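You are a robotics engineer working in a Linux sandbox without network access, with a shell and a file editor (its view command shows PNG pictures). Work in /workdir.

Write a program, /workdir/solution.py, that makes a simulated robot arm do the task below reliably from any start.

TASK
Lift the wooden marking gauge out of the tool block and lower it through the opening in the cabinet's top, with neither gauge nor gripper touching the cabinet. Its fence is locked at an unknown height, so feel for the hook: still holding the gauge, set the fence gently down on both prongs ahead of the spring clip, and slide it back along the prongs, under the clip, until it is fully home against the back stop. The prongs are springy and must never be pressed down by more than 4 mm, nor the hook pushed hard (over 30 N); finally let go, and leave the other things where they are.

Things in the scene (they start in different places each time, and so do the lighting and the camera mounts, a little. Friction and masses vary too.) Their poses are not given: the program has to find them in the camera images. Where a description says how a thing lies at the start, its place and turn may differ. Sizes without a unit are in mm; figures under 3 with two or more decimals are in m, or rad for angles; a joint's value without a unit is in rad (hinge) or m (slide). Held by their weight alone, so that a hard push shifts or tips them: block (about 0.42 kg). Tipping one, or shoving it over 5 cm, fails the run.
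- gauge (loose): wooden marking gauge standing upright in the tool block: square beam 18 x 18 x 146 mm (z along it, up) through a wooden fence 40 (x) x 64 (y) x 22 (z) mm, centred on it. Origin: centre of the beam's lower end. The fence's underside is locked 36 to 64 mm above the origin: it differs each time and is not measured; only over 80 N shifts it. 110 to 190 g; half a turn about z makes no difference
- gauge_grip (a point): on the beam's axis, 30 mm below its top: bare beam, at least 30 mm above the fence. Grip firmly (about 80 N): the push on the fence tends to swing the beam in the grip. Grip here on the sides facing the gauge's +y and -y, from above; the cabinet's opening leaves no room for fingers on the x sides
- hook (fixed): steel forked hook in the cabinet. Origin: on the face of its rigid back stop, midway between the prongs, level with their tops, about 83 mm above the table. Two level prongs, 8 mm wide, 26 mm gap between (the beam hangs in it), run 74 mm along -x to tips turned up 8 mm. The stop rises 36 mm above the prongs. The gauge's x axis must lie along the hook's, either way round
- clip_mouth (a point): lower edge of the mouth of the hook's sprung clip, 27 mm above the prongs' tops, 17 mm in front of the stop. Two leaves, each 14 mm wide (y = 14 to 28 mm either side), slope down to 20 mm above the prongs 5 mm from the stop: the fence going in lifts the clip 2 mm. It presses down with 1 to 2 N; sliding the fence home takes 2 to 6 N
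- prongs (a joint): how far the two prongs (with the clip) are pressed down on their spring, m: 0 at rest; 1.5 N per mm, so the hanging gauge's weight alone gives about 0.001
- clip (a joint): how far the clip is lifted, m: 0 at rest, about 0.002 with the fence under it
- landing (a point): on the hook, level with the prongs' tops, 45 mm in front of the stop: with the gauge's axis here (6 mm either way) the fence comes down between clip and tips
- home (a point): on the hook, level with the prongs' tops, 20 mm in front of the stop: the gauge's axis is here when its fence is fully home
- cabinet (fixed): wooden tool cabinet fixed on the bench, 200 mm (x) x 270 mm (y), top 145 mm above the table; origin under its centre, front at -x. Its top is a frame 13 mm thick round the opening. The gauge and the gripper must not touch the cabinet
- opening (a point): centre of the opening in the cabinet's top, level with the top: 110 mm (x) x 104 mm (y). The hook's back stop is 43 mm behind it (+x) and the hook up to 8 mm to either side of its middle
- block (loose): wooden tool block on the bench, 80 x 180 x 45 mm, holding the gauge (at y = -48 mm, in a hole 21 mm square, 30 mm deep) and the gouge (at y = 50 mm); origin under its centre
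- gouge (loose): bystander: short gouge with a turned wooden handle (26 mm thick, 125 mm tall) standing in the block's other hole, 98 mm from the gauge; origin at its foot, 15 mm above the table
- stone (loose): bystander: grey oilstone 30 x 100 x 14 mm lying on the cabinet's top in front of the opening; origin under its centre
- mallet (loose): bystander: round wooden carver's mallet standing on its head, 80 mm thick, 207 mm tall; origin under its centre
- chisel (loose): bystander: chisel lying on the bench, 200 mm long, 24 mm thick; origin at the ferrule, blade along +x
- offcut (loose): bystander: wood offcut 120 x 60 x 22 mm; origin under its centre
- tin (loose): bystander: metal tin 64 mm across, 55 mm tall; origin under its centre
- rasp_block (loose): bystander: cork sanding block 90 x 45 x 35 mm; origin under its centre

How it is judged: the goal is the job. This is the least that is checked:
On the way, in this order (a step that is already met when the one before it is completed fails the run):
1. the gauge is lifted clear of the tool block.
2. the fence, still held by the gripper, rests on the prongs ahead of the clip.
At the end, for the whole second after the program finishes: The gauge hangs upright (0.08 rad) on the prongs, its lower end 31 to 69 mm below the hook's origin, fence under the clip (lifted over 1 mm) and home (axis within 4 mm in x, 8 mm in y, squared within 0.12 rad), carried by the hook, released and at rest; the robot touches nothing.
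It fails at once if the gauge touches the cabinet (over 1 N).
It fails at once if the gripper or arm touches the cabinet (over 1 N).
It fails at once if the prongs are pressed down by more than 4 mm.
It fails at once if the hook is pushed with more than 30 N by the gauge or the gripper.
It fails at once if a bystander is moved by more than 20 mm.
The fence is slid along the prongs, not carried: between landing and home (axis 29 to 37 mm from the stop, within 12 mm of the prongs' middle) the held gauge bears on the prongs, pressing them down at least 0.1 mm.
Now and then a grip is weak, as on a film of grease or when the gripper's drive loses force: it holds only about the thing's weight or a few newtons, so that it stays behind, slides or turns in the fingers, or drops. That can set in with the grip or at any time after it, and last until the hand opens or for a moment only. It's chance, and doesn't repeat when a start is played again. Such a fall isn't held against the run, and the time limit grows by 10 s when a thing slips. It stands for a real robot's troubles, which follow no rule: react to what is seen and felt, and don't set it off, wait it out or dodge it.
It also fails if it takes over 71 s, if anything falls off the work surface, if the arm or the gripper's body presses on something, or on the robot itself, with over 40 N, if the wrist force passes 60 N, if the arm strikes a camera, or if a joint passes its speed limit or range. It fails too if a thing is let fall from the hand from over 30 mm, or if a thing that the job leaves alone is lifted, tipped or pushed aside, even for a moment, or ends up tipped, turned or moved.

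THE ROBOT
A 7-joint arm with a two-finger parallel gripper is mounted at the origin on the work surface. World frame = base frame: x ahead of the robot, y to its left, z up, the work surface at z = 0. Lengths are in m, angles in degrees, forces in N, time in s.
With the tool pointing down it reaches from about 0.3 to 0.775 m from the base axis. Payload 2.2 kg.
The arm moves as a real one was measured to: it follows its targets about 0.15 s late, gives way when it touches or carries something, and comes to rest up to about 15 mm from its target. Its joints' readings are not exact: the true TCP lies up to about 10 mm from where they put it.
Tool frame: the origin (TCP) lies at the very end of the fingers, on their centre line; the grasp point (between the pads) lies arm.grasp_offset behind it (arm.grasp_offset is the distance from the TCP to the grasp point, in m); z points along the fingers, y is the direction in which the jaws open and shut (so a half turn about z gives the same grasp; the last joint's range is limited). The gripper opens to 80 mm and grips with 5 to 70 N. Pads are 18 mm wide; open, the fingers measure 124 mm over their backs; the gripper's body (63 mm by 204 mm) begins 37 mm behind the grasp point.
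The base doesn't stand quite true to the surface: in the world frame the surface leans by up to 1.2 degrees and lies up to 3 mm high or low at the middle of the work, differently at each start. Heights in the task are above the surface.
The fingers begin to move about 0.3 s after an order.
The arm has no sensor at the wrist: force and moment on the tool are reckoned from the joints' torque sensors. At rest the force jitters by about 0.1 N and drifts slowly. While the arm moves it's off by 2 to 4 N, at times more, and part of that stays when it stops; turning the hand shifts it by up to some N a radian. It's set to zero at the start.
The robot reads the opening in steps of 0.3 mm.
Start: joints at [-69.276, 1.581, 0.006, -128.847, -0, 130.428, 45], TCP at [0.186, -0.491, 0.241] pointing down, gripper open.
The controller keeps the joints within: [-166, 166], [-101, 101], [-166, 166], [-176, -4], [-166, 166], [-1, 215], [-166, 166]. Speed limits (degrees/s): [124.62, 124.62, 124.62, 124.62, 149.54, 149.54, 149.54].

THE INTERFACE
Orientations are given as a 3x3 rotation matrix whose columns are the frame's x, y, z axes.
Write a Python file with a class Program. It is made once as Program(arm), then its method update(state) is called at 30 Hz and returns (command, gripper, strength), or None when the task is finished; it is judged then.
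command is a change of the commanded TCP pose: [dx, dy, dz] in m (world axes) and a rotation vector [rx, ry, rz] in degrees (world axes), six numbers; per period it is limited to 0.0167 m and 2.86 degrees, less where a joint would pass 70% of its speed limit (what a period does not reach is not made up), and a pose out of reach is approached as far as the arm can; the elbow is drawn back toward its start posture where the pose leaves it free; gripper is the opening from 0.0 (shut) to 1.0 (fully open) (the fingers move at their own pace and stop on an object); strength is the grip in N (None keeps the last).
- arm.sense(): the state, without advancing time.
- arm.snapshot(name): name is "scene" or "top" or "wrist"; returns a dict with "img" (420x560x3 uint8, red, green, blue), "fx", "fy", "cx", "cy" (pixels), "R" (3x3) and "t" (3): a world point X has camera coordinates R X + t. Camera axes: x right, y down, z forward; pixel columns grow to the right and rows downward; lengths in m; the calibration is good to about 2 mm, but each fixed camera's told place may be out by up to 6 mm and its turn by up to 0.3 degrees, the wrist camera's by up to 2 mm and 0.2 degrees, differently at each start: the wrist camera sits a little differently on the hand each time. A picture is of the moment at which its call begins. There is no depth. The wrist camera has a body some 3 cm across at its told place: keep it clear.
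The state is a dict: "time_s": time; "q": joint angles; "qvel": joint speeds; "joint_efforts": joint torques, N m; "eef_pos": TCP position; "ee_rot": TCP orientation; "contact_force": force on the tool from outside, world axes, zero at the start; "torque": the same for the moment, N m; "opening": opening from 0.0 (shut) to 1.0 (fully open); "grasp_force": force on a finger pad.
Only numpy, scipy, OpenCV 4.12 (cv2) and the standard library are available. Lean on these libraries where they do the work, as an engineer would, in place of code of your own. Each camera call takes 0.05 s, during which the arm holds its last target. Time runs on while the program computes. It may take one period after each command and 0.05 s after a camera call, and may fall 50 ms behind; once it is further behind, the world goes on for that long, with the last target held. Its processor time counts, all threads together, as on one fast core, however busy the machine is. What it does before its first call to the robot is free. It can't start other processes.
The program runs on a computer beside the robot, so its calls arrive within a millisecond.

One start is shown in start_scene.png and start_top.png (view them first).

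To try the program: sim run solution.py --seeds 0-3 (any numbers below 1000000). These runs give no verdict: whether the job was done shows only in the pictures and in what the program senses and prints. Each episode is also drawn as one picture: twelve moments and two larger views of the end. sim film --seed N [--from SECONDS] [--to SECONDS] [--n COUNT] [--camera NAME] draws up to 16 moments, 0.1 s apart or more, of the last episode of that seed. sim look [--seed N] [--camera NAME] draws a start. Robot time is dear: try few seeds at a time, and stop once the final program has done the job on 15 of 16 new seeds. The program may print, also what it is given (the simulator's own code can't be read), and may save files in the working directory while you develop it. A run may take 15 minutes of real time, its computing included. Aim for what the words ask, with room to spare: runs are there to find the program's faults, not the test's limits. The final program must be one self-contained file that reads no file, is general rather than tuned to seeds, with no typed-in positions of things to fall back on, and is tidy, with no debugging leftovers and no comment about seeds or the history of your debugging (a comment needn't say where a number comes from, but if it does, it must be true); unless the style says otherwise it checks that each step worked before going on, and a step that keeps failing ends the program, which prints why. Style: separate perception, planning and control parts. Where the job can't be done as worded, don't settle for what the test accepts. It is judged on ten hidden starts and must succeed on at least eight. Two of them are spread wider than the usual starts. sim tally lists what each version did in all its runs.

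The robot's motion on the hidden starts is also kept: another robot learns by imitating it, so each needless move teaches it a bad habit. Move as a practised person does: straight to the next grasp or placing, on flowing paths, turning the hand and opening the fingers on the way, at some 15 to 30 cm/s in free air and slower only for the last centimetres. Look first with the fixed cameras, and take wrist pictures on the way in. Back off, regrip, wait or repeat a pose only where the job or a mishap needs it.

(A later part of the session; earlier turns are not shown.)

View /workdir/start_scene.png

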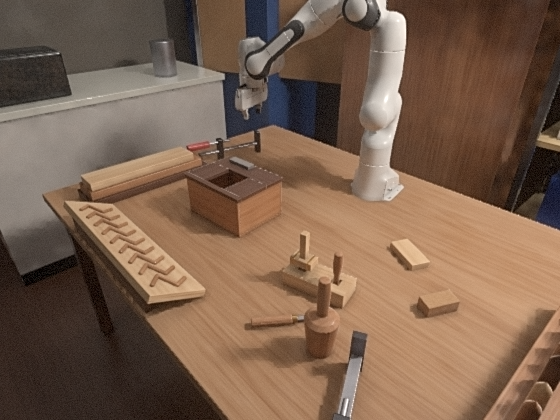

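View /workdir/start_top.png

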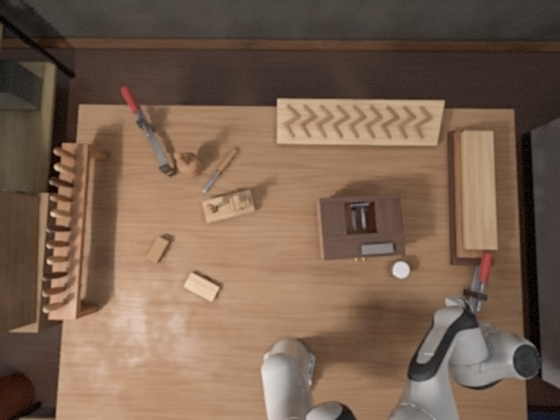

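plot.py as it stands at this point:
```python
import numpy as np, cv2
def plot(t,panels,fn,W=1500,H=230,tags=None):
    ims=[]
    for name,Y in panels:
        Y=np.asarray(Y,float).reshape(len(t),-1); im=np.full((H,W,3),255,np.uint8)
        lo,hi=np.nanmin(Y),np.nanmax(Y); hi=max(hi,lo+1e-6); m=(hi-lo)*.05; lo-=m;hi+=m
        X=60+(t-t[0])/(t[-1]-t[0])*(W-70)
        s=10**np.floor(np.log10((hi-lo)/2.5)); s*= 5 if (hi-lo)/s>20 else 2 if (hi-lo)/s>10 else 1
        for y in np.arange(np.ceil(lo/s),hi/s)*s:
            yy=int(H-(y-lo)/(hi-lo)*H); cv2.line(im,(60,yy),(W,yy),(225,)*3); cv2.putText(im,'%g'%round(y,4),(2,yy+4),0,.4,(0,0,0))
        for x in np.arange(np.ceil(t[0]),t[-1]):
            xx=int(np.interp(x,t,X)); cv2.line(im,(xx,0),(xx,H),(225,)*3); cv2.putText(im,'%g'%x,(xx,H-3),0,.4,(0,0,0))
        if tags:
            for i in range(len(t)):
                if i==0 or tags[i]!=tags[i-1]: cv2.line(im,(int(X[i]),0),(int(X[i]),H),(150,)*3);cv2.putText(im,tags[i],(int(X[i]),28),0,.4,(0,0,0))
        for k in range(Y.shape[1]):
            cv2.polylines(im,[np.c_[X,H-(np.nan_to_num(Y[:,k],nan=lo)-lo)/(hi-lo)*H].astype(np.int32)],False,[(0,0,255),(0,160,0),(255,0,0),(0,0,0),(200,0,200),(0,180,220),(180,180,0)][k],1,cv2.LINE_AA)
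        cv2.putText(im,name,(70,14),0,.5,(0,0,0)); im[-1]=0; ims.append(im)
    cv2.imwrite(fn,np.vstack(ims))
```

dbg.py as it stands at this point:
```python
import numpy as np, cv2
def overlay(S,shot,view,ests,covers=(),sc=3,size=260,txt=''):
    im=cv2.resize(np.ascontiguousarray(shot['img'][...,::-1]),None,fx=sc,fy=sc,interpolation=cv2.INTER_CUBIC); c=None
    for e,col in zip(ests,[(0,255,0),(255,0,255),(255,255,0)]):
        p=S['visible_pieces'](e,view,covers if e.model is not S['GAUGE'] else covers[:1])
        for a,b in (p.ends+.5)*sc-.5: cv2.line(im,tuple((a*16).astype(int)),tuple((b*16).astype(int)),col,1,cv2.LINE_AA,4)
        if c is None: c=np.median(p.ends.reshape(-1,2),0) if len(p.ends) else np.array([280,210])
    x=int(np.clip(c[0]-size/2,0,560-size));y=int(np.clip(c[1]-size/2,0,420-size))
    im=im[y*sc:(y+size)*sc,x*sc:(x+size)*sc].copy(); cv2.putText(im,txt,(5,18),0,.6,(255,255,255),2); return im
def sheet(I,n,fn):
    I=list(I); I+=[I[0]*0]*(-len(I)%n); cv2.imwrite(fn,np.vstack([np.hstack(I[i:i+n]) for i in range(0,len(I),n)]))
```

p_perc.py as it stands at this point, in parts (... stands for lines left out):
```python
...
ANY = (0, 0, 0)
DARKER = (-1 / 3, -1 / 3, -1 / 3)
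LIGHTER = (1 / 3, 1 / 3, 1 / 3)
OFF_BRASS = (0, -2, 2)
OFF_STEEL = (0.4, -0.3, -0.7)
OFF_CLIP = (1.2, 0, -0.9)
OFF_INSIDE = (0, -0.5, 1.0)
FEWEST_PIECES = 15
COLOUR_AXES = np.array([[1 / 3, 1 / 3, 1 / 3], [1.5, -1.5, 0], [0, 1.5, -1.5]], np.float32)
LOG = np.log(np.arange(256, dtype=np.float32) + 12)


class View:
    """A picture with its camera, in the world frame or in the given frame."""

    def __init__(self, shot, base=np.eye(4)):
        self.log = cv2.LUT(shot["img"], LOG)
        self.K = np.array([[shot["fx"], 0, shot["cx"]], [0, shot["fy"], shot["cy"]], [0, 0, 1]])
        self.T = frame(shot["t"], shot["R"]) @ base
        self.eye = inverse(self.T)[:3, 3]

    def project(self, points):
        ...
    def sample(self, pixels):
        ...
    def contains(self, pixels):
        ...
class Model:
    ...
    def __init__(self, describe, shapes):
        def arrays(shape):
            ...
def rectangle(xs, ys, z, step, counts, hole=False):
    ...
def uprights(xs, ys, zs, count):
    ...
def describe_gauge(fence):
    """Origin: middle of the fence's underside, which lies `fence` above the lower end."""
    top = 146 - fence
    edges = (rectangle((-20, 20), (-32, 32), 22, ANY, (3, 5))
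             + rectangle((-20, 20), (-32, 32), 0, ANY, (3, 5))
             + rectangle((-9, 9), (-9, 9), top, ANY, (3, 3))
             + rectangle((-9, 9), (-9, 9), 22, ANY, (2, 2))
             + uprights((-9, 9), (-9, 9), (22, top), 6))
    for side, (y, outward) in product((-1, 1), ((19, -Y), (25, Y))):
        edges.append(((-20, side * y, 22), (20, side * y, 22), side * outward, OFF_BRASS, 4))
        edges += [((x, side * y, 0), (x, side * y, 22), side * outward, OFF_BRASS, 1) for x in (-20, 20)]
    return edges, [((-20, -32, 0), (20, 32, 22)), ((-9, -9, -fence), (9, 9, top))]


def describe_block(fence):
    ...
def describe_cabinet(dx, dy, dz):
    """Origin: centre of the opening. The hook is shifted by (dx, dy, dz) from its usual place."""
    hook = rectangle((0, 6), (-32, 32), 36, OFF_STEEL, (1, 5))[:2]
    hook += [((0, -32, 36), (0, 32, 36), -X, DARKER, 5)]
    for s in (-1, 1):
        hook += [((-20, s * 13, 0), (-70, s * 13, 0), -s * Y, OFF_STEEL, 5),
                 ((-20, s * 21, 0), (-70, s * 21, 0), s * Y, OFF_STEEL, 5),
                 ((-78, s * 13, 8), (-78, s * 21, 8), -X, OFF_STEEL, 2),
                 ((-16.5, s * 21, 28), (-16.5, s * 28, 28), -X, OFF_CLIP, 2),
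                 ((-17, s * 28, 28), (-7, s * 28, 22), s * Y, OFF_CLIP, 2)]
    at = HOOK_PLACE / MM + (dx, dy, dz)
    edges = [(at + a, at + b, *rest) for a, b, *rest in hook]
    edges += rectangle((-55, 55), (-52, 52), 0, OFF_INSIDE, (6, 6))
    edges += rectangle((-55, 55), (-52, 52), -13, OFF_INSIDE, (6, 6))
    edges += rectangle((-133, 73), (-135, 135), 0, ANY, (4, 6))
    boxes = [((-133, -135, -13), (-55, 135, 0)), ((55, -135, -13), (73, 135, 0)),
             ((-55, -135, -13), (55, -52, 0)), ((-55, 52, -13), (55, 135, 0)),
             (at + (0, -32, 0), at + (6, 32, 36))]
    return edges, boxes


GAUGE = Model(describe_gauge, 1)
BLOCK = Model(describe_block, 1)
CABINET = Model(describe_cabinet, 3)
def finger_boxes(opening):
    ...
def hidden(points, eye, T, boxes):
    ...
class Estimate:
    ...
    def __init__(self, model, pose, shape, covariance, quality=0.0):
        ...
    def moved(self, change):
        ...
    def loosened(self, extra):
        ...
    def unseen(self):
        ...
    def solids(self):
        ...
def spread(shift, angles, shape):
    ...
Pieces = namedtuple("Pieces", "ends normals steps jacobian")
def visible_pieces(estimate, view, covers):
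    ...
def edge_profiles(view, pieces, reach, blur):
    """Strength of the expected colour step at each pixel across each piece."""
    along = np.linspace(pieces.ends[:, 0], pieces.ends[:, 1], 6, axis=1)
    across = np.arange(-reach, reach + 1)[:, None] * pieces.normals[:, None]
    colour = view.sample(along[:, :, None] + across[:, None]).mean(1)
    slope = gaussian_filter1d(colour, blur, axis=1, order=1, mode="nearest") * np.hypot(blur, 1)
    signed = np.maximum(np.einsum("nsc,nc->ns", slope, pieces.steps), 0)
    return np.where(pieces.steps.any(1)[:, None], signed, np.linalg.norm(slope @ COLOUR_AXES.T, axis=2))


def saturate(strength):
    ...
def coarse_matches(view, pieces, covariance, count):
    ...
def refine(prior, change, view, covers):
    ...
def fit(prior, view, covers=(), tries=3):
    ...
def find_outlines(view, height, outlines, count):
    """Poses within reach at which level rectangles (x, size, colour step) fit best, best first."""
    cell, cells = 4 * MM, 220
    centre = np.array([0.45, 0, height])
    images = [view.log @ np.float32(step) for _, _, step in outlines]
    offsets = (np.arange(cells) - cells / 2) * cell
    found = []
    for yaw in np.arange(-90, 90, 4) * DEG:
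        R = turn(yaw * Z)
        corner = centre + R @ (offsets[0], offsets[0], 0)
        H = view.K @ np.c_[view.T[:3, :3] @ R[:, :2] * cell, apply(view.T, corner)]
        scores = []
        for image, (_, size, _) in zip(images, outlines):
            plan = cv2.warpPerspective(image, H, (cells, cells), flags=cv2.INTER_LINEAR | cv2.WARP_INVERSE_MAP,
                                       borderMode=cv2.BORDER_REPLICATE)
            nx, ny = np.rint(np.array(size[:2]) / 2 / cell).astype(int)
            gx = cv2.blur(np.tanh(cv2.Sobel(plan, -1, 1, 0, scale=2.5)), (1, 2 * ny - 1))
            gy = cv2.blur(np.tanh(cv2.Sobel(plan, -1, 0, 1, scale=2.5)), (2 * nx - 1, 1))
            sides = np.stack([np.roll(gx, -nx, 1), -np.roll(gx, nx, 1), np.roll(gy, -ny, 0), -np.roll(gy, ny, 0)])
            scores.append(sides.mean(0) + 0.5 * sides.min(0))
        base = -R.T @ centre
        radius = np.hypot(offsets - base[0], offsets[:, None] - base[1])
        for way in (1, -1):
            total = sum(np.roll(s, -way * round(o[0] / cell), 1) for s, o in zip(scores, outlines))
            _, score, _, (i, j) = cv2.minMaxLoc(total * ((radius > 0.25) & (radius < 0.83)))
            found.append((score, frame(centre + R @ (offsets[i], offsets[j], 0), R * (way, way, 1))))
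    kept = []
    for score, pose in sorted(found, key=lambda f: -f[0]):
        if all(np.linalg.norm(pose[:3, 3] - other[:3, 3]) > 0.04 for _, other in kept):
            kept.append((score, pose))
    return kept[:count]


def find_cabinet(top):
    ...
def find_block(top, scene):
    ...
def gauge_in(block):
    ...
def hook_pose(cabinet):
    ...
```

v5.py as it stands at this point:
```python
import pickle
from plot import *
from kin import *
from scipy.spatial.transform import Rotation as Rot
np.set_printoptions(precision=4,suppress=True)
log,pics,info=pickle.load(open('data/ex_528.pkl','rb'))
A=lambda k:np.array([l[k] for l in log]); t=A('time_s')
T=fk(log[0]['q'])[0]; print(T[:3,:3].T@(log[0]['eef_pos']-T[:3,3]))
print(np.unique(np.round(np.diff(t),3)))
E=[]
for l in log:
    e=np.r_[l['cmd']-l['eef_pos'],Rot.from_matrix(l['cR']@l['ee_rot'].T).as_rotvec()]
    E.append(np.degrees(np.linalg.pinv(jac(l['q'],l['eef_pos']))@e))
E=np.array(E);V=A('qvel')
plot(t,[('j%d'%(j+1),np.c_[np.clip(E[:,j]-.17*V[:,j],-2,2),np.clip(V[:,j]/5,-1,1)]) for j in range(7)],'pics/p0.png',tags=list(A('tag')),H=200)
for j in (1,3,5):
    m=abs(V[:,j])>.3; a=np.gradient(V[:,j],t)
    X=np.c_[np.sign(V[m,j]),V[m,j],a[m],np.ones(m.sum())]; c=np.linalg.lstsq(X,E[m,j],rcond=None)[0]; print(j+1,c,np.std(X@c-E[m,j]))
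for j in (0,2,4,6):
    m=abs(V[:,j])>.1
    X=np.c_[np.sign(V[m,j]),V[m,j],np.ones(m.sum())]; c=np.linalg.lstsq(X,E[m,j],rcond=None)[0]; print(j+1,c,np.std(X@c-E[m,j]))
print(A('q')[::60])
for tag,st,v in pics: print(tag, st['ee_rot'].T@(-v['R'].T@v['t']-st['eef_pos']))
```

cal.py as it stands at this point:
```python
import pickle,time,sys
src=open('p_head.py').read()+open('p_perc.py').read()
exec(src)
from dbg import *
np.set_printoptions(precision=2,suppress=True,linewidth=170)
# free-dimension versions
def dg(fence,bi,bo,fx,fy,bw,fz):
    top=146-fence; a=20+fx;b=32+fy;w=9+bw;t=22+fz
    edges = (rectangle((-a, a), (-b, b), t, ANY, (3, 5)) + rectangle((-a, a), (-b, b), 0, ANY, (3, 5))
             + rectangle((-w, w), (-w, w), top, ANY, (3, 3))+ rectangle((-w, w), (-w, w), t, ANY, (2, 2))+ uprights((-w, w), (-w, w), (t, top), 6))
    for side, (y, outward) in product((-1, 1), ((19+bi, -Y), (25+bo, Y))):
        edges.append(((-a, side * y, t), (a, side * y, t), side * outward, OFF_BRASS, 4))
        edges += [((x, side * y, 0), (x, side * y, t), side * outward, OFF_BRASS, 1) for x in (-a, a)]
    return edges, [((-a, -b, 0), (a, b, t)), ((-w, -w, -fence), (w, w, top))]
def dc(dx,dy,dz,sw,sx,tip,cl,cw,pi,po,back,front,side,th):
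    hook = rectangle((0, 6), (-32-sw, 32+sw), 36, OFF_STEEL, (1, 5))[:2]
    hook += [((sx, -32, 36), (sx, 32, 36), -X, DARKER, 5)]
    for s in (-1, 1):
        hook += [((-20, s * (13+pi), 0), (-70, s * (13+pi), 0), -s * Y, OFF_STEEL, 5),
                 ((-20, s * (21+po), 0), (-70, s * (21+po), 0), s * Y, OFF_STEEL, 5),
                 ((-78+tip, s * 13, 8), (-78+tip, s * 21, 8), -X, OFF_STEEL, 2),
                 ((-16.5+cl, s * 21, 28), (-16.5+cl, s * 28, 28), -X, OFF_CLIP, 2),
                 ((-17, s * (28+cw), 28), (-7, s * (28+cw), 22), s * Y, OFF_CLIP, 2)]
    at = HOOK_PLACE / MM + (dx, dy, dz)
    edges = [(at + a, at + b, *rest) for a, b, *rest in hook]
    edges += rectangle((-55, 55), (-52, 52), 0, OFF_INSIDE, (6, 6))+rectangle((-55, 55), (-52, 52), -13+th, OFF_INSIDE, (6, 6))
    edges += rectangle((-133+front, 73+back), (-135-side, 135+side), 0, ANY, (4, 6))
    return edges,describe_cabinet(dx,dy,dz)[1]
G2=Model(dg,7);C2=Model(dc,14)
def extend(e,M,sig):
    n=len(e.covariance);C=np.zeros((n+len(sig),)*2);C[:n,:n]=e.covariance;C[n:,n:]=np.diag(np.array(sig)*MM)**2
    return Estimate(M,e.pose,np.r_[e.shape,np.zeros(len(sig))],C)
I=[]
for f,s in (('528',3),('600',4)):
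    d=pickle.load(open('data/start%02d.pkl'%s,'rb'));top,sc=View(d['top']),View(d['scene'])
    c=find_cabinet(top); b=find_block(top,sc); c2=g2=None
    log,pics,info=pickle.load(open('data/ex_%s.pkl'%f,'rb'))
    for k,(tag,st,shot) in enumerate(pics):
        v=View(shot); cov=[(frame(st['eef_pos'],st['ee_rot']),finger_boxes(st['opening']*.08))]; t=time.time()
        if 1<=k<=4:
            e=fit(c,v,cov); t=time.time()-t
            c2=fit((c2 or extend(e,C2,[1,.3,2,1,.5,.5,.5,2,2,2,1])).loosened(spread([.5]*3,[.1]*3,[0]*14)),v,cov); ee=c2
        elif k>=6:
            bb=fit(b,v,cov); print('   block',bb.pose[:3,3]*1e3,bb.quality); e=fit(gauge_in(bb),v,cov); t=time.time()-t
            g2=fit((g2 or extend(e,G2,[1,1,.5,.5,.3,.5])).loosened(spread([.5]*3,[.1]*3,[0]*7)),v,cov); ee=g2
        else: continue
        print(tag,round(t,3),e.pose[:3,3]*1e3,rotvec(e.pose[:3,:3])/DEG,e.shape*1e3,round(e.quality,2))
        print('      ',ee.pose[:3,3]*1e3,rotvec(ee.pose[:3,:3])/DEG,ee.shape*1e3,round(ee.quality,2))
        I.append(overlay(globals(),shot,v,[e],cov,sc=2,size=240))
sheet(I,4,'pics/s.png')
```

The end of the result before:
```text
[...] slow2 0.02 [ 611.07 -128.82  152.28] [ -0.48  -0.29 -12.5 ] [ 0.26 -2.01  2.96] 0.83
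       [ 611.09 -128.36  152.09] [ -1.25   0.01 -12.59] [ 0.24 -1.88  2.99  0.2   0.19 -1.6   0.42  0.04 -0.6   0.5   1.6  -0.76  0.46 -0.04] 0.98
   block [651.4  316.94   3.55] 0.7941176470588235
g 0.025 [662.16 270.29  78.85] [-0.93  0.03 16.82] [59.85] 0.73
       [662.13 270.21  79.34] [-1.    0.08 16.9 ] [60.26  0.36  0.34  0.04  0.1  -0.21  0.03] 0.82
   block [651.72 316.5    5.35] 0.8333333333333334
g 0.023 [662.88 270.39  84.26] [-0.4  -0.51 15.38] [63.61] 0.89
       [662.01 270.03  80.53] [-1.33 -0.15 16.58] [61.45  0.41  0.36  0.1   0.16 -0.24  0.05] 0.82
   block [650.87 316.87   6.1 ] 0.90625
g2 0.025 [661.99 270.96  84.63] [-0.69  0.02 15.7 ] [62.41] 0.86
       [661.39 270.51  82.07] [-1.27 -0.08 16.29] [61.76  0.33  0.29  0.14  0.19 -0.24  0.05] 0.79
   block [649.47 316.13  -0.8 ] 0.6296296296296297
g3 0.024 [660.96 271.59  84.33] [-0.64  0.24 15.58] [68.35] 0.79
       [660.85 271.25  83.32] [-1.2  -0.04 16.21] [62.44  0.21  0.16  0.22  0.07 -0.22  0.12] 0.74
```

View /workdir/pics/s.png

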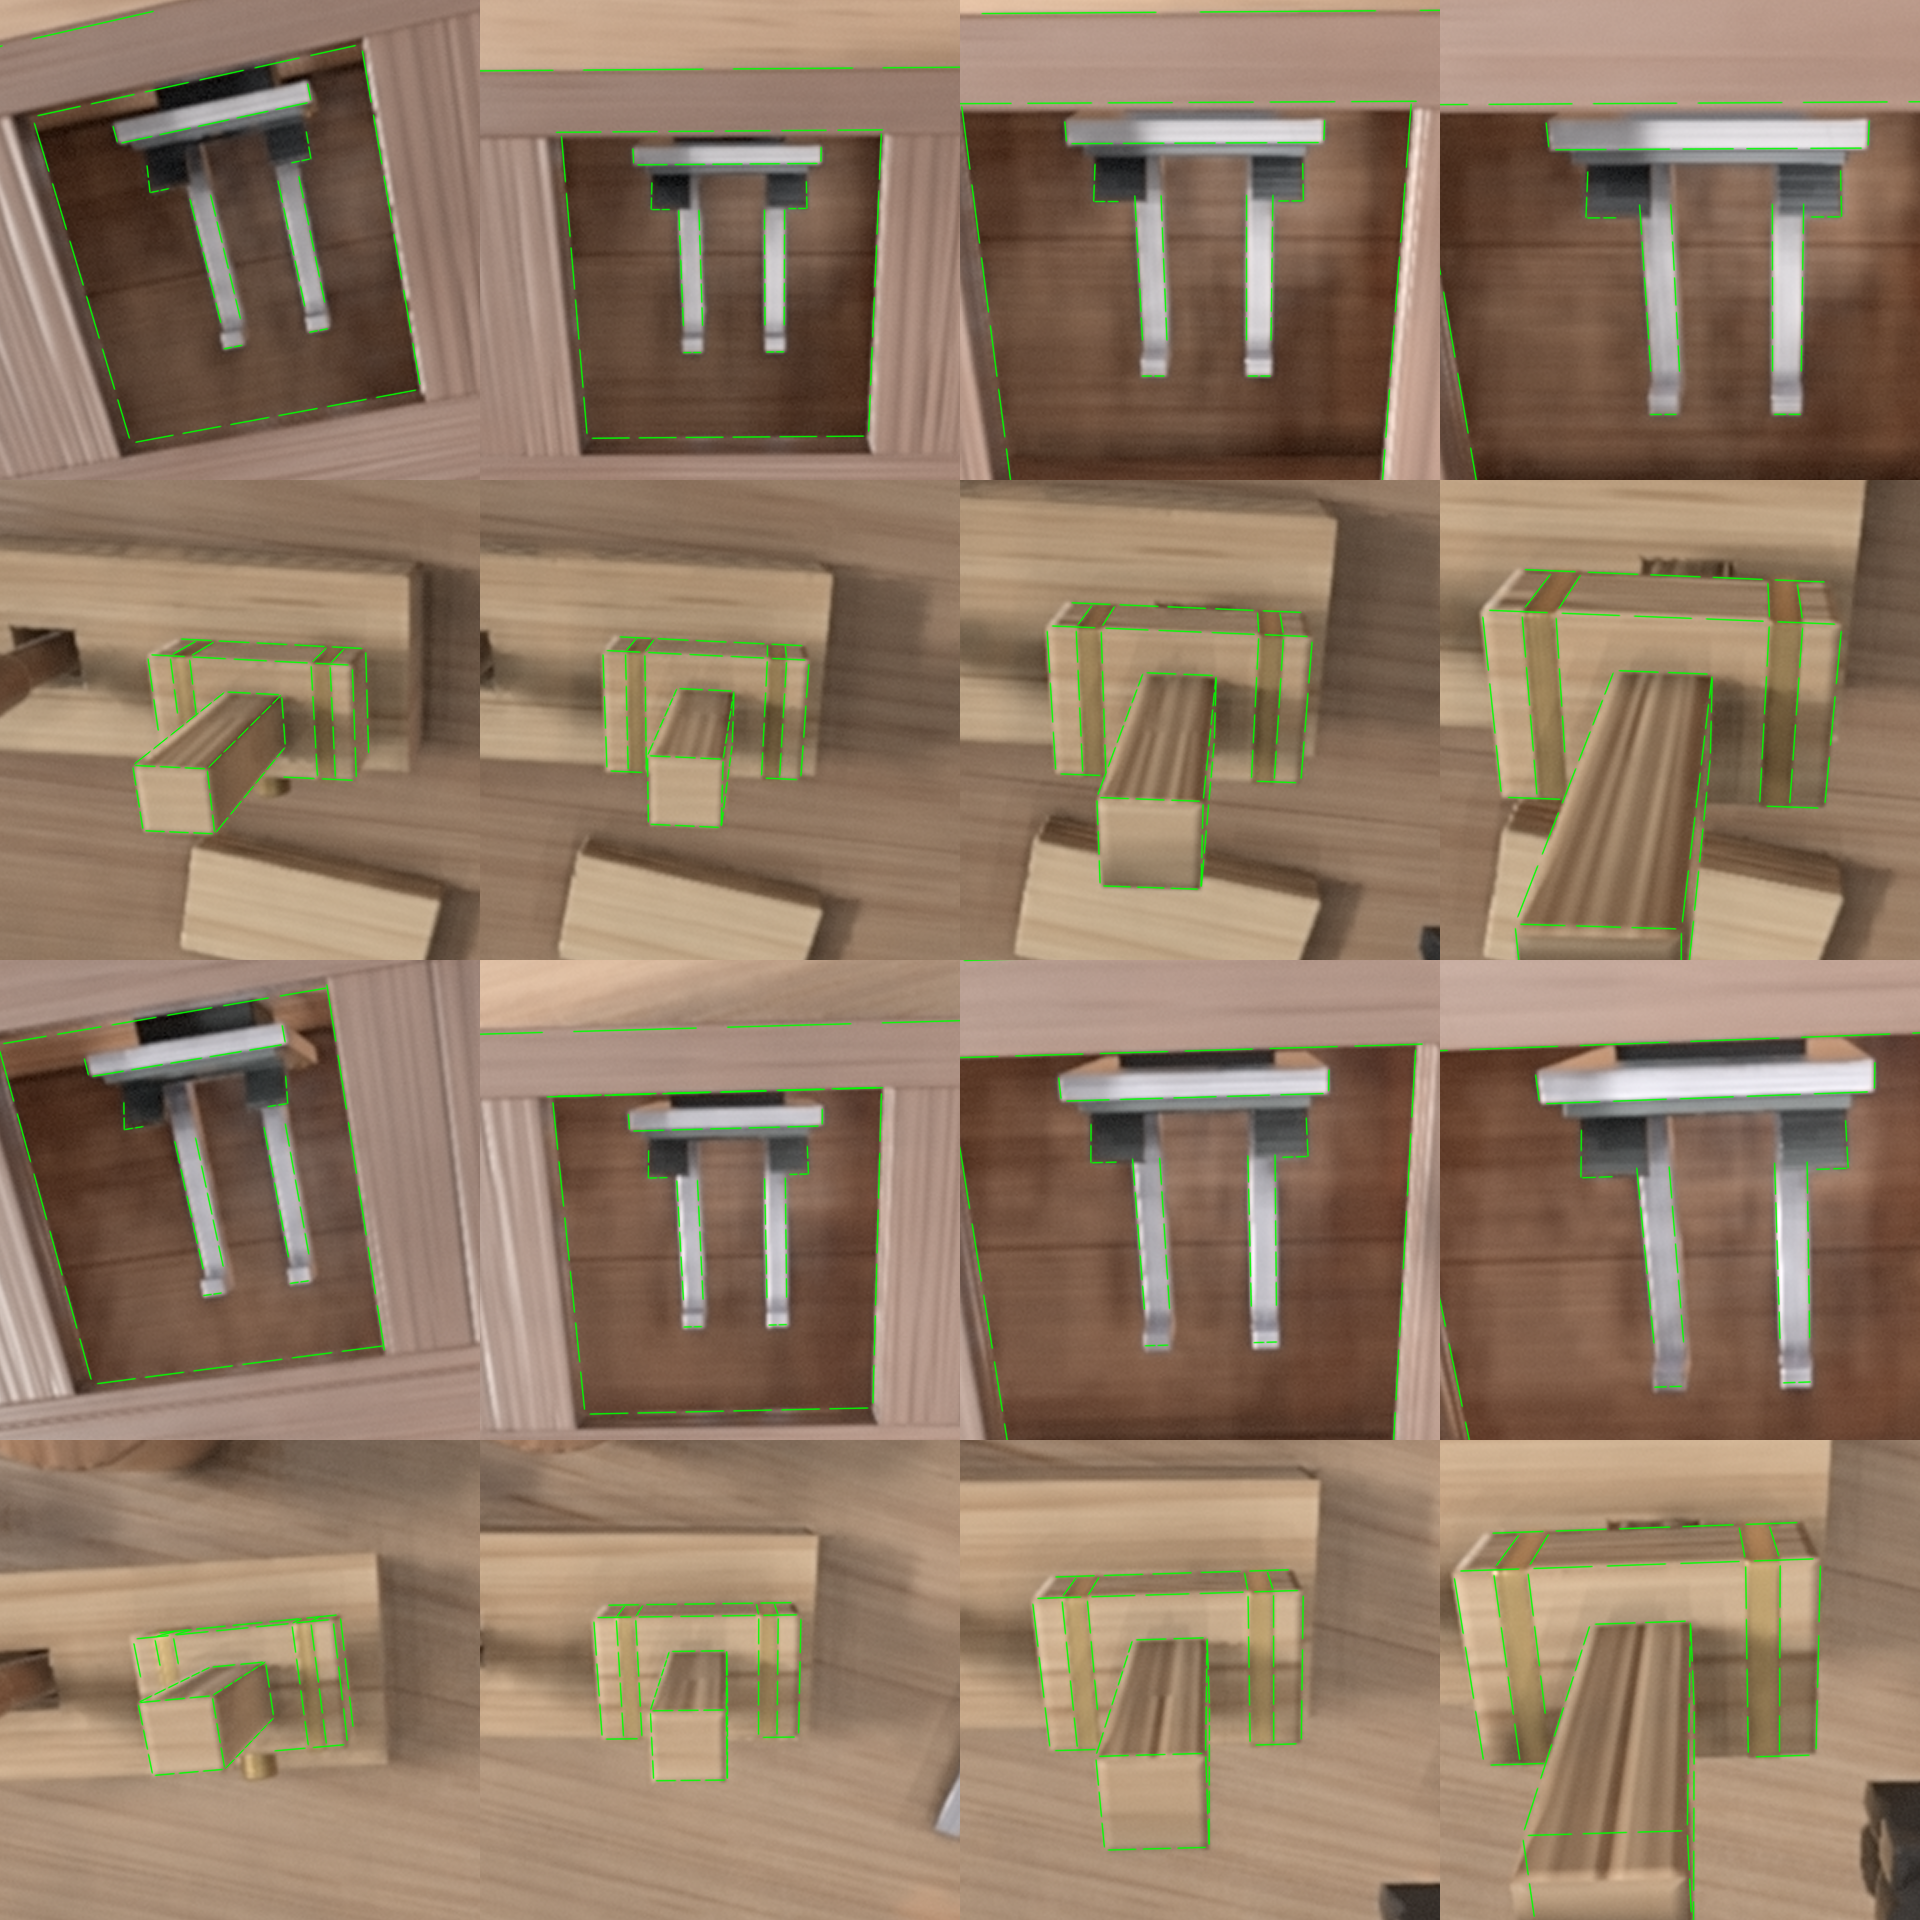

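```bash
cd /workdir; python3 - <<'E'
s=open('p_perc.py').read()
s=s.replace('LOG = np.log(np.arange(256, dtype=np.float32) + 12)\n','')
s=s.replace('self.log = cv2.LUT(shot["img"], LOG)','self.image = shot["img"].astype(np.float32) + 12').replace('self.log','self.image')
s=s.replace('view.log @','np.log(view.image) @')
s=s.replace('''order=1, mode="nearest") * np.hypot(blur, 1)
''','''order=1, mode="nearest") * np.hypot(blur, 1)
    slope /= gaussian_filter1d(colour, 3, axis=1, mode="nearest")
''')
s=s.replace('-78,','-79.5,').replace('-16.5','-16').replace('(-133, 73)','(-133.5, 74.5)').replace('((19, -Y), (25, Y))','((19.1, -Y), (25, Y))')
open('p_perc.py','w').write(s)
E
python3 cal.py | grep -v block
cat > p_ctrl.py <<'E'
# -------------------------------------------------------------------- planning

DOWN = np.diag([1.0, -1.0, -1.0])       # the tool pointing down, its camera toward +x
CRUISE = 0.27                           # m/s
NEAREST = 0.36                          # paths keep this far from the base axis


def to_vector(T):
    """A downward tool pose as (x, y, z, tilt x, tilt y, yaw), so that moves can be added up."""
    yaw = heading(T)
    return np.r_[T[:3, 3], rotvec(T[:3, :3] @ (turn(yaw * Z) @ DOWN).T)[:2], yaw]


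def to_frame(vector):
    return frame(vector[:3], turn([*vector[3:5], 0]) @ turn(vector[5] * Z) @ DOWN)


def facing_out(T):
    """T or its half turn, whichever has its x axis pointing away from the robot."""
    return T if T[:2, 0] @ T[:2, 3] > 0 else T @ frame(rotation=turn(np.pi * Z))


def grasp_pose(gauge, grasp_offset):
    return gauge.pose @ frame((GRIP_HEIGHT - gauge.shape[0] - grasp_offset) * Z, DOWN)


def carrying_pose(support, offset, held):
    """The tool pose that puts the held fence's underside at an offset in the support's frame."""
    return facing_out(support @ frame(offset)) @ inverse(held.pose)


def lower_end(gauge_pose, fence):
    return apply(gauge_pose, -fence * Z)


class Stroke:
    """One smooth move: speeding up for `ramp` seconds, cruising, and slowing down again."""

    def __init__(self, start, change, duration, ramp, bow=0.0):
        self.start, self.change, self.bow = start, change, bow
        self.duration, self.ramp = duration, min(ramp, duration / 2)
        self.end = start + duration

    def at(self, time):
        def ramped(t):
            u = np.clip(t / self.ramp, 0, 1)
            return self.ramp * (u - np.sin(np.pi * u) / np.pi) / 2 + max(t - self.ramp, 0)

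        t, cruise_end = time - self.start, self.duration - self.ramp
        done = (ramped(t) - ramped(t - cruise_end)) / cruise_end
        return done * self.change + 4 * done * (1 - done) * self.bow


class Path:
    """The reference pose: a sum of overlapping strokes, plus a steered creep for guarded moves."""

    def __init__(self, pose, time):
        self.base, self.time, self.strokes = to_vector(pose), time, []
        self.creep, self.velocity = np.zeros(3), np.zeros(3)

    def advance(self, time):
        dt, self.time = time - self.time, time
        self.velocity += (self.creep - self.velocity) * (1 - np.exp(-dt / 0.06))
        self.base[:3] += self.velocity * dt

    def at(self, time):
        return self.base + sum(s.at(time) for s in self.strokes)

    def goal(self):
        return self.base + sum(s.change for s in self.strokes)

    def remaining(self):
        return max([s.end - self.time for s in self.strokes] + [0])

    def halt(self):
        self.base, self.strokes = self.at(self.time), []
        self.creep, self.velocity = np.zeros(3), np.zeros(3)

    def add(self, change, speed, ramp, delay=0.0, bow=0.0):
        self.base = self.base + sum(s.change for s in self.strokes if s.end <= self.time)
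        self.strokes = [s for s in self.strokes if s.end > self.time]
        cruising = max(np.linalg.norm(change[:3]) / speed, np.linalg.norm(change[3:]) / (50 * DEG), ramp)
        self.strokes.append(Stroke(self.time + delay, change, cruising + ramp, ramp, bow))
        return self.strokes[-1]

    def go(self, pose, speed, ramp, delay=0.0):
        """Add a stroke from the present goal to the pose, bowed outward if it would graze the base."""
        start, end = self.goal(), to_vector(pose)
        middle = (start[:2] + end[:2]) / 2
        nearest = np.linalg.norm(np.linspace(start[:2], end[:2], 20), axis=1).min()
        lack = min(NEAREST, np.linalg.norm(start[:2]), np.linalg.norm(end[:2])) - nearest
        bow = np.r_[middle / np.linalg.norm(middle) * max(lack, 0), np.zeros(4)]
        return self.add(end - start, speed, ramp, delay, bow)

    def correct(self, pose, free=None):
        """Shift the goal to the pose, except along the free direction."""
        change = to_vector(pose) - self.goal()
        if free is not None:
            change[:3] -= free * (free @ change[:3])
        self.add(change, 0.08, 0.2)

    def put_off(self, stroke, is_clear):
        """Delay a stroke until the whole path passes the test."""
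        for _ in range(40):
            times = self.time + np.arange(0, self.remaining(), 0.06)
            if is_clear(np.array([self.at(t)[:3] for t in times])):
                return
            stroke.start += 0.07
            stroke.end += 0.07


def clear_of_cabinet(cabinet, points, radius, margin):
    """Whether all points, with a radius round them, stay beside the cabinet or above its stone."""
    local = apply(inverse(cabinet.pose), points)
    beside = (np.abs(local[:, :2] - (TOP_CENTRE, 0)) > TOP_SIZE / 2 + radius).any(1)
    return np.all(beside | (local[:, 2] > STONE_HEIGHT + margin))


# --------------------------------------------------------------------- control

STEP_LIMIT = (0.0165, 2.8 * DEG)
FULL_OPENING = 80 * MM


class Servo:
    """Makes the soft, lagging arm follow the path.

    A model of the lag tells where the commands alone would have brought the tool. The rest is
    deflection by friction, load and contact, which is estimated and taken off the command.
    """

    FREQUENCY, DAMPING = 8.0, 0.68

    def __init__(self, pose, time):
        self.command, self.time = to_vector(pose), time
        self.expected, self.expected_rate = self.command.copy(), np.zeros(6)
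        self.deflection, self.offset = np.zeros(6), np.zeros(6)
        self.gain = np.ones(6)

    def observe(self, pose, time):
        dt, self.time = time - self.time, time
        steps = int(dt / 0.004) + 1
        for _ in range(steps):
            pull = self.FREQUENCY * (self.command - self.expected) - 2 * self.DAMPING * self.expected_rate
            self.expected_rate += self.FREQUENCY * pull * dt / steps
            self.expected += self.expected_rate * dt / steps
        self.deflection = to_vector(pose) - self.expected
        speed = np.linalg.norm(self.expected_rate[:3])
        rate = self.gain / np.interp(speed, (0.05, 0.2), (0.1, 0.5))
        self.offset += (self.deflection - self.offset) * (1 - np.exp(-dt * rate))
        limit = np.repeat((25 * MM, 5 * DEG), 3)
        self.offset = np.clip(self.offset, -limit, limit)

    def step(self, reference):
        change = reference - self.offset - self.command
        excess = max(np.linalg.norm(change[:3]) / STEP_LIMIT[0], np.linalg.norm(change[3:]) / STEP_LIMIT[1], 1)
        before = to_frame(self.command)
        self.command = self.command + change / excess
        after = to_frame(self.command)
        return np.r_[after[:3, 3] - before[:3, 3], rotvec(after[:3, :3] @ before[:3, :3].T) / DEG]


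E
cat > p_task.py <<'E'
# ------------------------------------------------------------------------ task

GRIP_FORCE = 70.0
APPROACH_OPENING = 48 * MM
RELEASE_OPENING = 34 * MM
GOOD_FIT = 0.55
PRESS = 1.5 * MM


class Program:
    def __init__(self, arm):
        self.arm = arm
        self.steps = self.job()
        self.path = self.servo = None
        self.jaws = FULL_OPENING
        self.last_look = 0.0
        self.held = None

    def update(self, state):
        self.state, self.time = state, state["time_s"]
        self.tool = frame(state["eef_pos"], state["ee_rot"])
        self.force, self.opening = np.array(state["contact_force"]), state["opening"] * FULL_OPENING
        if self.path is None:
            self.path, self.servo = Path(self.tool, self.time), Servo(self.tool, self.time)
        self.servo.observe(self.tool, self.time)
        self.path.advance(self.time)
        try:
            next(self.steps)
        except StopIteration:
            return None
        except Failure as failure:
            print("Stopped:", failure)
            return None
        now = self.arm.sense()["time_s"]
        self.servo.observe_until(now)
        self.path.advance(now)
        return self.servo.step(self.path.at(now)), self.jaws / FULL_OPENING, GRIP_FORCE

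    def wait(self, seconds):
        end = self.time + seconds
        while self.time < end:
            yield

    def look_due(self, interval):
        return self.time - self.last_look >= interval

    def wrist_view(self):
        self.last_look = self.time
        self.shot = self.arm.snapshot("wrist")
        return View(self.shot), [(self.tool, finger_boxes(self.opening))]

    def job(self):
        top, scene = View(self.arm.snapshot("top")), View(self.arm.snapshot("scene"))
        self.cabinet, self.block = find_cabinet(top), find_block(top, scene)
        self.gauge = gauge_in(self.block)
        yield
        yield from self.reach()
        yield from self.grip()
        yield from self.carry()
        yield from self.lower()
        yield from self.touch()
        yield from self.slide()
        yield from self.release()

    def grasp(self, above=0.0):
        return grasp_pose(self.gauge, self.arm.grasp_offset) @ frame(-above * Z)

    def reach(self):
        self.tag = 'reach'
        self.jaws = APPROACH_OPENING
        travel = self.path.go(self.grasp(95 * MM), CRUISE, 0.7)
        self.path.go(self.grasp(), 0.1, 0.6, delay=travel.duration - 0.35)
        seen = 0
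        while self.path.remaining() > 0:
            gap = self.grasp()[:3, 3] - self.tool[:3, 3]
            if np.linalg.norm(gap[:2]) < 0.07 and gap[2] < -0.03 and self.look_due(0.2):
                view, covers = self.wrist_view()
                if not seen:
                    block = fit(self.block, view, covers)
                    gauge = fit(gauge_in(block), view, covers)
                else:
                    gauge = fit(self.gauge.loosened(spread((1, 1, 0.7), (0.15, 0.15, 0.3), [0.2])), view, covers)
                if gauge.quality > GOOD_FIT:
                    seen += 1
                    self.gauge = gauge
                    self.path.correct(self.grasp())
            yield
        if not seen:
            raise Failure("the gauge is not where the block was seen")

    def grip(self):
        self.tag = 'grip'
        self.jaws = 0.0
        yield from self.wait(0.4)
        self.servo.gain[:] = 0
        end = self.time + 1.5
        while self.time < end and self.state["grasp_force"] < 40:
            yield
        yield from self.wait(0.1)
        pose = inverse(self.tool) @ self.gauge.pose
        self.held = Estimate(GAUGE, pose, self.gauge.shape, spread((1, 2, 1), (1, 0.7, 1.5), [0.1]))
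        self.held = fit(self.held, View(self.wrist_view() and self.shot, self.tool), [(np.eye(4), finger_boxes(self.opening))])
        self.path.base += to_vector(self.tool) - self.path.goal()
        self.servo.offset = self.servo.deflection.copy()
        self.servo.gain[:] = 1

    def look_in_hand(self, with_cabinet=False):
        view, covers = self.wrist_view()
        lever = GRIP_HEIGHT - self.held.shape[0]
        swing = np.array([-lever, 0, 0, 0, 1, 0, 0]) * 2 * DEG
        play = spread((0.3, 0.1, 2.5), (0.05, 0.1, 0.05), [0.01]) + np.outer(swing, swing)
        held = fit(self.held.loosened(play), View(self.shot, self.tool), [(np.eye(4), finger_boxes(self.opening))], 2)
        if held.quality > GOOD_FIT:
            self.held = held
        if with_cabinet:
            covers.append((self.tool @ self.held.pose, self.held.solids()[1] + np.array([[-2], [2]]) * MM))
            cabinet = fit(self.cabinet.loosened(spread((0.7, 0.7, 0.4), (0.1, 0.1, 0.1), (0.01, 0.05, 0.05))), view, covers)
            if cabinet.quality > GOOD_FIT:
                self.cabinet = cabinet

    def on_hook(self, along, above):
        return carrying_pose(hook_pose(self.cabinet), (along, 0, above), self.held)

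    def fence_place(self):
        return apply(inverse(hook_pose(self.cabinet)), (self.tool @ self.held.pose)[:3, 3])

    def carry(self):
        self.tag = 'carry'
        fence = self.held.shape[0]
        height = -HOOK_PLACE[2] + STONE_HEIGHT + 22 * MM + fence
        over = self.on_hook(LANDING, height)
        rise = over[2, 3] - self.tool[2, 3]
        up = self.gauge.pose[:3, 2]
        self.path.add(np.r_[up * 35 * MM, 0, 0, 0], 0.07, 0.5)
        self.path.add(np.r_[up * (rise - 35 * MM), 0, 0, 0], 0.2, 0.5, delay=0.5)
        travel = self.path.go(over, CRUISE, 0.65, delay=0.85)
        drop = lower_end(self.tool @ self.held.pose, fence) - self.tool[:3, 3]
        self.path.put_off(travel, lambda p: clear_of_cabinet(self.cabinet, p + drop, 55 * MM, 12 * MM))
        while self.time < travel.end - 0.1:
            near = np.linalg.norm(self.fence_place()[:2] - (LANDING, 0)) < 0.07
            if self.look_due(0.25):
                self.look_in_hand(near)
                if near:
                    self.path.correct(self.on_hook(LANDING, height))
            yield

    def lower(self):
        self.tag = 'lower'
        while True:
            up = hook_pose(self.cabinet)[:3, 2]
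            height = up @ (self.path.at(self.time)[:3] - self.on_hook(LANDING, 0)[:3, 3])
            if height < 7 * MM:
                return
            if self.look_due(0.25) and height > 12 * MM:
                self.look_in_hand(True)
                self.path.correct(self.on_hook(LANDING, 0), free=up)
            speed = np.interp(height, (7 * MM, 50 * MM, 100 * MM), (0.008, 0.06, 0.10))
            self.path.creep = -up * min(speed, np.linalg.norm(self.path.velocity) + 0.03)
            yield

    def touch(self):
        self.tag = 'touch'
        up = hook_pose(self.cabinet)[:3, 2]
        self.path.creep = -up * 0.006
        log = []
        while True:
            z = self.fence_place()[2]
            log.append((z, self.force[2]))
            L = np.array(log)
            old = L[(L[:, 0] > z + 1.5 * MM) & (L[:, 0] < z + 3 * MM), 1]
            if z < 2 * MM and len(old) and L[-2:, 1].mean() - old.mean() > 2.2 or z < -4 * MM:
                break
            yield
        self.path.halt()
        self.path.add(np.r_[up * (up @ (self.tool[:3, 3] - self.path.goal()[:3])), 0, 0, 0], 0.02, 0.1)
        self.level = z
        print('touch', z)

    def slide(self):
        self.tag = 'slide'
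        along = hook_pose(self.cabinet)[:3, 0]
        f0 = self.force.copy()
        while True:
            x = self.fence_place()[0]
            self.path.creep = along * np.interp(x, (HOME - 10 * MM, HOME - 3 * MM), (0.018, 0.007))
            if self.look_due(0.3):
                self.look_in_hand()
            if along @ (f0 - self.force) > 9 or along @ (self.path.at(self.time)[:3] - self.on_hook(HOME, 0)[:3, 3]) > 4 * MM:
                break
            yield
        self.path.halt()
        self.path.base[:3] += along * (along @ (self.tool[:3, 3] - self.path.goal()[:3]))
        self.servo.gain[:] = 0
        self.path.add(np.r_[-along * 4 * MM, 0, 0, 0], 0.03, 0.15)

    def release(self):
        self.tag = 'release'
        self.jaws = RELEASE_OPENING
        yield from self.wait(0.6)
        self.gauge = Estimate(GAUGE, self.tool @ self.held.pose, self.held.shape, spread((2, 1, 1), (1, 2, 1), [0.1]))
        self.path.base += to_vector(self.tool) - self.path.goal()
        self.servo.offset = self.servo.deflection.copy()
        self.servo.gain[:] = 1
        self.path.add(np.r_[0, 0, 0.08, 0, 0, 0], 0.15, 0.5)
        while self.path.remaining() > 0:
            yield
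        yield from self.wait(0.2)
        view, covers = self.wrist_view()
        self.gauge = fit(self.gauge, view, covers)
        self.cabinet = fit(self.cabinet.loosened(spread((1, 1, 1), (0.1, 0.1, 0.1), (0.01, 0.05, 0.05))), view, covers + [self.gauge.solids()])
        T = inverse(hook_pose(self.cabinet)) @ self.gauge.pose
        print('final', T[:3, 3] / MM, rotvec(T[:3, :3]) / DEG, self.gauge.quality, self.cabinet.quality)
E
python3 - <<'E'
s=open('/workdir/p_ctrl.py').read()
s=s.replace('''    def observe(self, pose, time):
        dt, self.time''','''    def predict(self, time):
        dt, self.time''').replace('''        self.deflection = to_vector(pose) - self.expected
''','''
    def observe(self, pose, time):
        self.predict(time)
        self.deflection = to_vector(pose) - self.expected
''').replace("np.exp(-dt * rate)","np.exp(-rate * PERIOD)").replace("STEP_LIMIT = ","PERIOD = 1 / 30\nSTEP_LIMIT = ")
open('/workdir/p_ctrl.py','w').write(s)
E
sed -i 's/observe_until/predict/' p_task.py
cat > build.sh <<'E'
cat p_head.py p_perc.py p_ctrl.py p_task.py > solution.py
cat solution.py devwrap.py > dev.py
E
cat > devwrap.py <<'E'


import pickle as _pk, zlib as _zl
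np.set_printoptions(precision=2, suppress=True, linewidth=160)
_fit = fit
_FITS = []
def fit(prior, view, covers=(), tries=3):
    r = _fit(prior, view, covers, tries)
    _FITS.append(dict(model=[GAUGE, BLOCK, CABINET].index(r.model), pose=r.pose, shape=r.shape, q=r.quality, cov=r.covariance,
                      T=view.T, covers=list(covers), prior=(prior.pose, prior.shape, prior.covariance), pic=len(_PICS) - 1))
    return r
_PICS = []
class _Arm:
    def __init__(s, arm): s.arm = arm; s.grasp_offset = arm.grasp_offset; s.sense = arm.sense
    def snapshot(s, n):
        st = s.arm.sense(); p = s.arm.snapshot(n); _PICS.append((n, st, p)); return p
_P = Program
class Program(_P):
    def __init__(s, arm):
        super().__init__(_Arm(arm)); s.log = []; s.tag = ''
    def update(s, st):
        try: r = super().update(st)
        except Exception:
            import traceback; print(traceback.format_exc()); r = None
        g = s.steps; tag = []
        while g is not None and hasattr(g, 'gi_code'): tag.append(g.gi_code.co_name); g = g.gi_yieldfrom
        tag = [t for t in tag if t not in ('wait', 'job')]
        fp = s.fence_place() if s.held is not None else np.full(3, np.nan)
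        s.log.append(dict(st, ref=s.path.at(s.time), cmd=s.servo.command.copy(), defl=s.servo.deflection.copy(), off=s.servo.offset.copy(), vec=to_vector(s.tool),
                          tag=tag[-1] if tag else '', fp=fp, held=s.held.pose if s.held is not None else np.full((4, 4), np.nan), jaws=s.jaws))
        if r is None or st['time_s'] > 69.9 and not hasattr(s, 'saved'):
            s.saved = 1
            name = '%04d' % (_zl.crc32(np.round(_PICS[0][2]['t'], 5).tobytes()) % 10000)
            _pk.dump((s.log, _PICS, _FITS), open('/workdir/data/run_%s.pkl' % name, 'wb')); print('log', name)
        return r
E
cat > show.py <<'E'
import pickle,sys
from plot import *
from dbg import *
S={};exec(open('solution.py').read(),S); globals().update({k:v for k,v in S.items() if k[0]!='_'})
np.set_printoptions(precision=2,suppress=True,linewidth=170)
log,pics,fits=pickle.load(open('data/run_%s.pkl'%sys.argv[1],'rb'))
t0,t1=(float(sys.argv[2]),float(sys.argv[3])) if len(sys.argv)>3 else (0,99)
log=[l for l in log if t0<=l['time_s']<=t1]
A=lambda k:np.array([l[k] for l in log]); t=A('time_s')
lag=np.stack([np.interp(t-.17,t,A('ref')[:,i]) for i in range(6)],1); e=A('vec')-lag
v=np.linalg.norm(np.gradient(A('eef_pos'),t,axis=0),axis=1)
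plot(t,[('speed,z',np.c_[v,A('eef_pos')[:,2]]),('err',np.clip(e[:,:3]*1e3,-8,8)),('rot err',np.clip(e[:,3:]/DEG,-3,3)),('defl',np.clip(A('defl')[:,:3]*1e3,-20,20)),('F',A('contact_force')),('fence-landing',np.clip((A('fp')-(LANDING,0,0))*1e3,-6,[30,8,10])),('grip F, opening',np.c_[A('grasp_force'),A('opening')*80])],'pics/p0.png',tags=list(A('tag')),H=200)
I={}
for f in fits:
    n,st,shot=pics[f['pic']]
    if n!='wrist' or not t0<=st['time_s']<=t1: continue
    M=[GAUGE,BLOCK,CABINET][f['model']]; e=Estimate(M,f['pose'],f['shape'],f['cov']); R=f['pose'][:3,:3]
    if R[2,2]<0: R=DOWN@R
    print('%.2f'%st['time_s'],'GBC'[f['model']],f['pose'][:3,3]*1e3,rotvec(R)/DEG,f['shape']*1e3,'%.2f'%f['q'],hook_pose(e)[:3,3]*1e3 if M is CABINET else '')
    view=View(shot); view.T=f['T']; view.eye=inverse(view.T)[:3,3]
    im=I.setdefault(f['pic'],np.ascontiguousarray(shot['img'][...,::-1]).copy()); cv2.putText(im,'%.2f'%st['time_s'],(5,18),0,.6,(255,255,255),2)
    for a,b in visible_pieces(e,view,f['covers']).ends: cv2.line(im,tuple((a*16).astype(int)),tuple((b*16).astype(int)),[(0,255,0),(255,255,0),(255,0,255)][f['model']],1,cv2.LINE_AA,4)
I=[i[:,30:480] for i in I.values()]
if len(I)>16: I=[I[int(round(k))] for k in np.linspace(0,len(I)-1,16)]
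if I: sheet(I,4,'pics/s.png')
E
sh build.sh; sim run dev.py --seeds 3
```

```text
cab 0.019 [ 531.32 -317.59  147.08] [-1.   -0.39  1.64] [ 0.05 -1.23  2.64] 0.84
       [ 531.22 -317.56  147.2 ] [-1.22 -0.54  1.57] [ 0.04 -1.26  2.96  0.38 -0.   -1.38  0.52 -0.01 -0.52  0.47  1.5   0.09  0.46  0.02] 0.91
cab 0.019 [ 531.12 -317.45  147.25] [-0.45 -0.27  1.6 ] [ 0.24 -1.3   0.62] 0.94
       [ 531.16 -317.1   147.27] [-1.23 -0.77  1.55] [ 0.09 -1.03  1.89  0.42  0.13 -1.65  0.58 -0.03 -0.51  0.55  1.42 -0.11  0.61 -0.1 ] 0.94
cab2 0.021 [ 531.36 -316.14  148.14] [-0.76 -0.98  1.69] [ 0.23 -1.1   1.15] 0.97
       [ 531.38 -315.97  147.63] [-1.18 -0.97  1.6 ] [ 0.11 -0.96  1.31  0.36  0.19 -1.79  0.48  0.02 -0.45  0.53  1.39 -0.18  0.53  0.06] 0.99
slow2 0.02 [ 531.29 -315.45  148.45] [-0.54 -1.23  1.73] [ 0.26 -1.15  1.01] 0.95
       [ 531.34 -315.16  148.12] [-1.1  -1.17  1.67] [ 0.11 -0.94  0.86  0.31  0.22 -1.93  0.35  0.11 -0.39  0.48  1.4  -0.27  0.48  0.19] 0.97
g 0.025 [384.32 265.41  81.4 ] [ 0.08 -1.76  4.24] [62.52] 0.84
       [384.31 265.38  81.44] [ 0.06 -1.75  4.28] [62.57  0.15 -0.03  0.05 -0.04 -0.06  0.07] 0.84
g 0.026 [383.42 266.37  81.26] [-0.08 -1.54  4.33] [61.44] 0.9
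       [383.38 266.36  80.72] [-0.07 -1.91  4.32] [62.54  0.29 -0.02  0.11  0.18 -0.   -0.01] 0.89
g2 0.028 [382.5  267.31  81.5 ] [ 0.46 -1.16  4.42] [61.66] 0.9
       [382.73 267.14  81.2 ] [ 0.19 -1.66  4.37] [62.08  0.25 -0.07  0.08  0.24 -0.01  0.04] 0.89
g3 0.029 [381.34 267.81  81.49] [ 0.52 -1.15  4.28] [63.23] 0.88
       [381.6  267.69  81.44] [ 0.35 -1.52  4.38] [62.05  0.23 -0.08  0.13  0.23 -0.02 -0.03] 0.86
cab 0.022 [ 611.55 -131.12  151.47] [ -1.24   0.55 -12.53] [ 0.09 -1.74  3.42] 0.79
       [ 611.51 -131.15  151.4 ] [ -1.41   0.47 -12.55] [ 0.09 -2.02  3.88  0.22 -0.01 -1.5   0.48 -0.01 -0.48  0.56  0.   -0.68  0.25 -0.06] 0.94
cab 0.02 [ 611.65 -130.49  151.13] [ -0.54   0.34 -12.68] [ 0.19 -2.13  2.91] 0.9
       [ 611.79 -130.29  151.21] [ -1.33   0.29 -12.63] [ 0.14 -1.83  3.    0.33  0.06 -1.81  0.46 -0.02 -0.58  0.64  1.61 -0.97  0.55 -0.2 ] 0.94
cab2 0.025 [ 611.29 -129.51  151.55] [ -0.35  -0.18 -12.59] [ 0.19 -2.16  3.31] 0.93
       [ 611.39 -129.15  151.5 ] [ -1.26   0.13 -12.61] [ 0.18 -1.82  2.75  0.3   0.13 -1.81  0.43  0.01 -0.57  0.58  1.61 -0.99  0.52 -0.1 ] 1.0
slow2 0.024 [ 611.03 -128.77  152.24] [ -0.52  -0.28 -12.53] [ 0.19 -2.    2.94] 0.94
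       [ 611.11 -128.41  152.08] [ -1.2   -0.04 -12.58] [ 0.19 -1.83  2.6   0.23  0.16 -1.8   0.28  0.08 -0.54  0.49  1.55 -1.07  0.5   0.04] 0.98
g 0.028 [662.09 270.33  78.46] [-0.94  0.03 16.8 ] [59.62] 0.75
       [662.05 270.26  78.92] [-1.01  0.08 16.91] [60.03  0.38  0.35  0.02  0.07 -0.21  0.03] 0.82
g 0.028 [662.84 270.4   84.02] [-0.37 -0.53 15.38] [63.53] 0.88
       [661.95 270.06  80.16] [-1.34 -0.15 16.58] [61.27  0.42  0.39  0.08  0.13 -0.24  0.05] 0.81
g2 0.029 [661.93 270.96  84.42] [-0.68  0.04 15.7 ] [62.25] 0.86
       [661.35 270.53  81.74] [-1.3  -0.1  16.32] [61.59  0.35  0.34  0.1   0.17 -0.26  0.05] 0.77
g3 0.029 [660.87 271.64  84.19] [-0.57  0.36 15.56] [68.19] 0.8
       [660.85 271.24  83.22] [-1.23 -0.07 16.25] [62.39  0.22  0.18  0.18  0.05 -0.23  0.13] 0.75
seed 3: ran (19.39 s, 0.24 s of it while the program computed)
  peaks (forces smoothed over 0.04 s; joint_speed as a share of its limit): {'wrist_N': 5.78, 'joint_speed': 0.32}
  printed:
    touch -0.001303500107691119
    final [-20.4   -0.42   0.03] [0.4  0.84 0.03] 0.7222222222222222 0.8604651162790697
    log 7946
seed 3 drawn, picture: /workdir/pics/film_15_3.png
1 run
```

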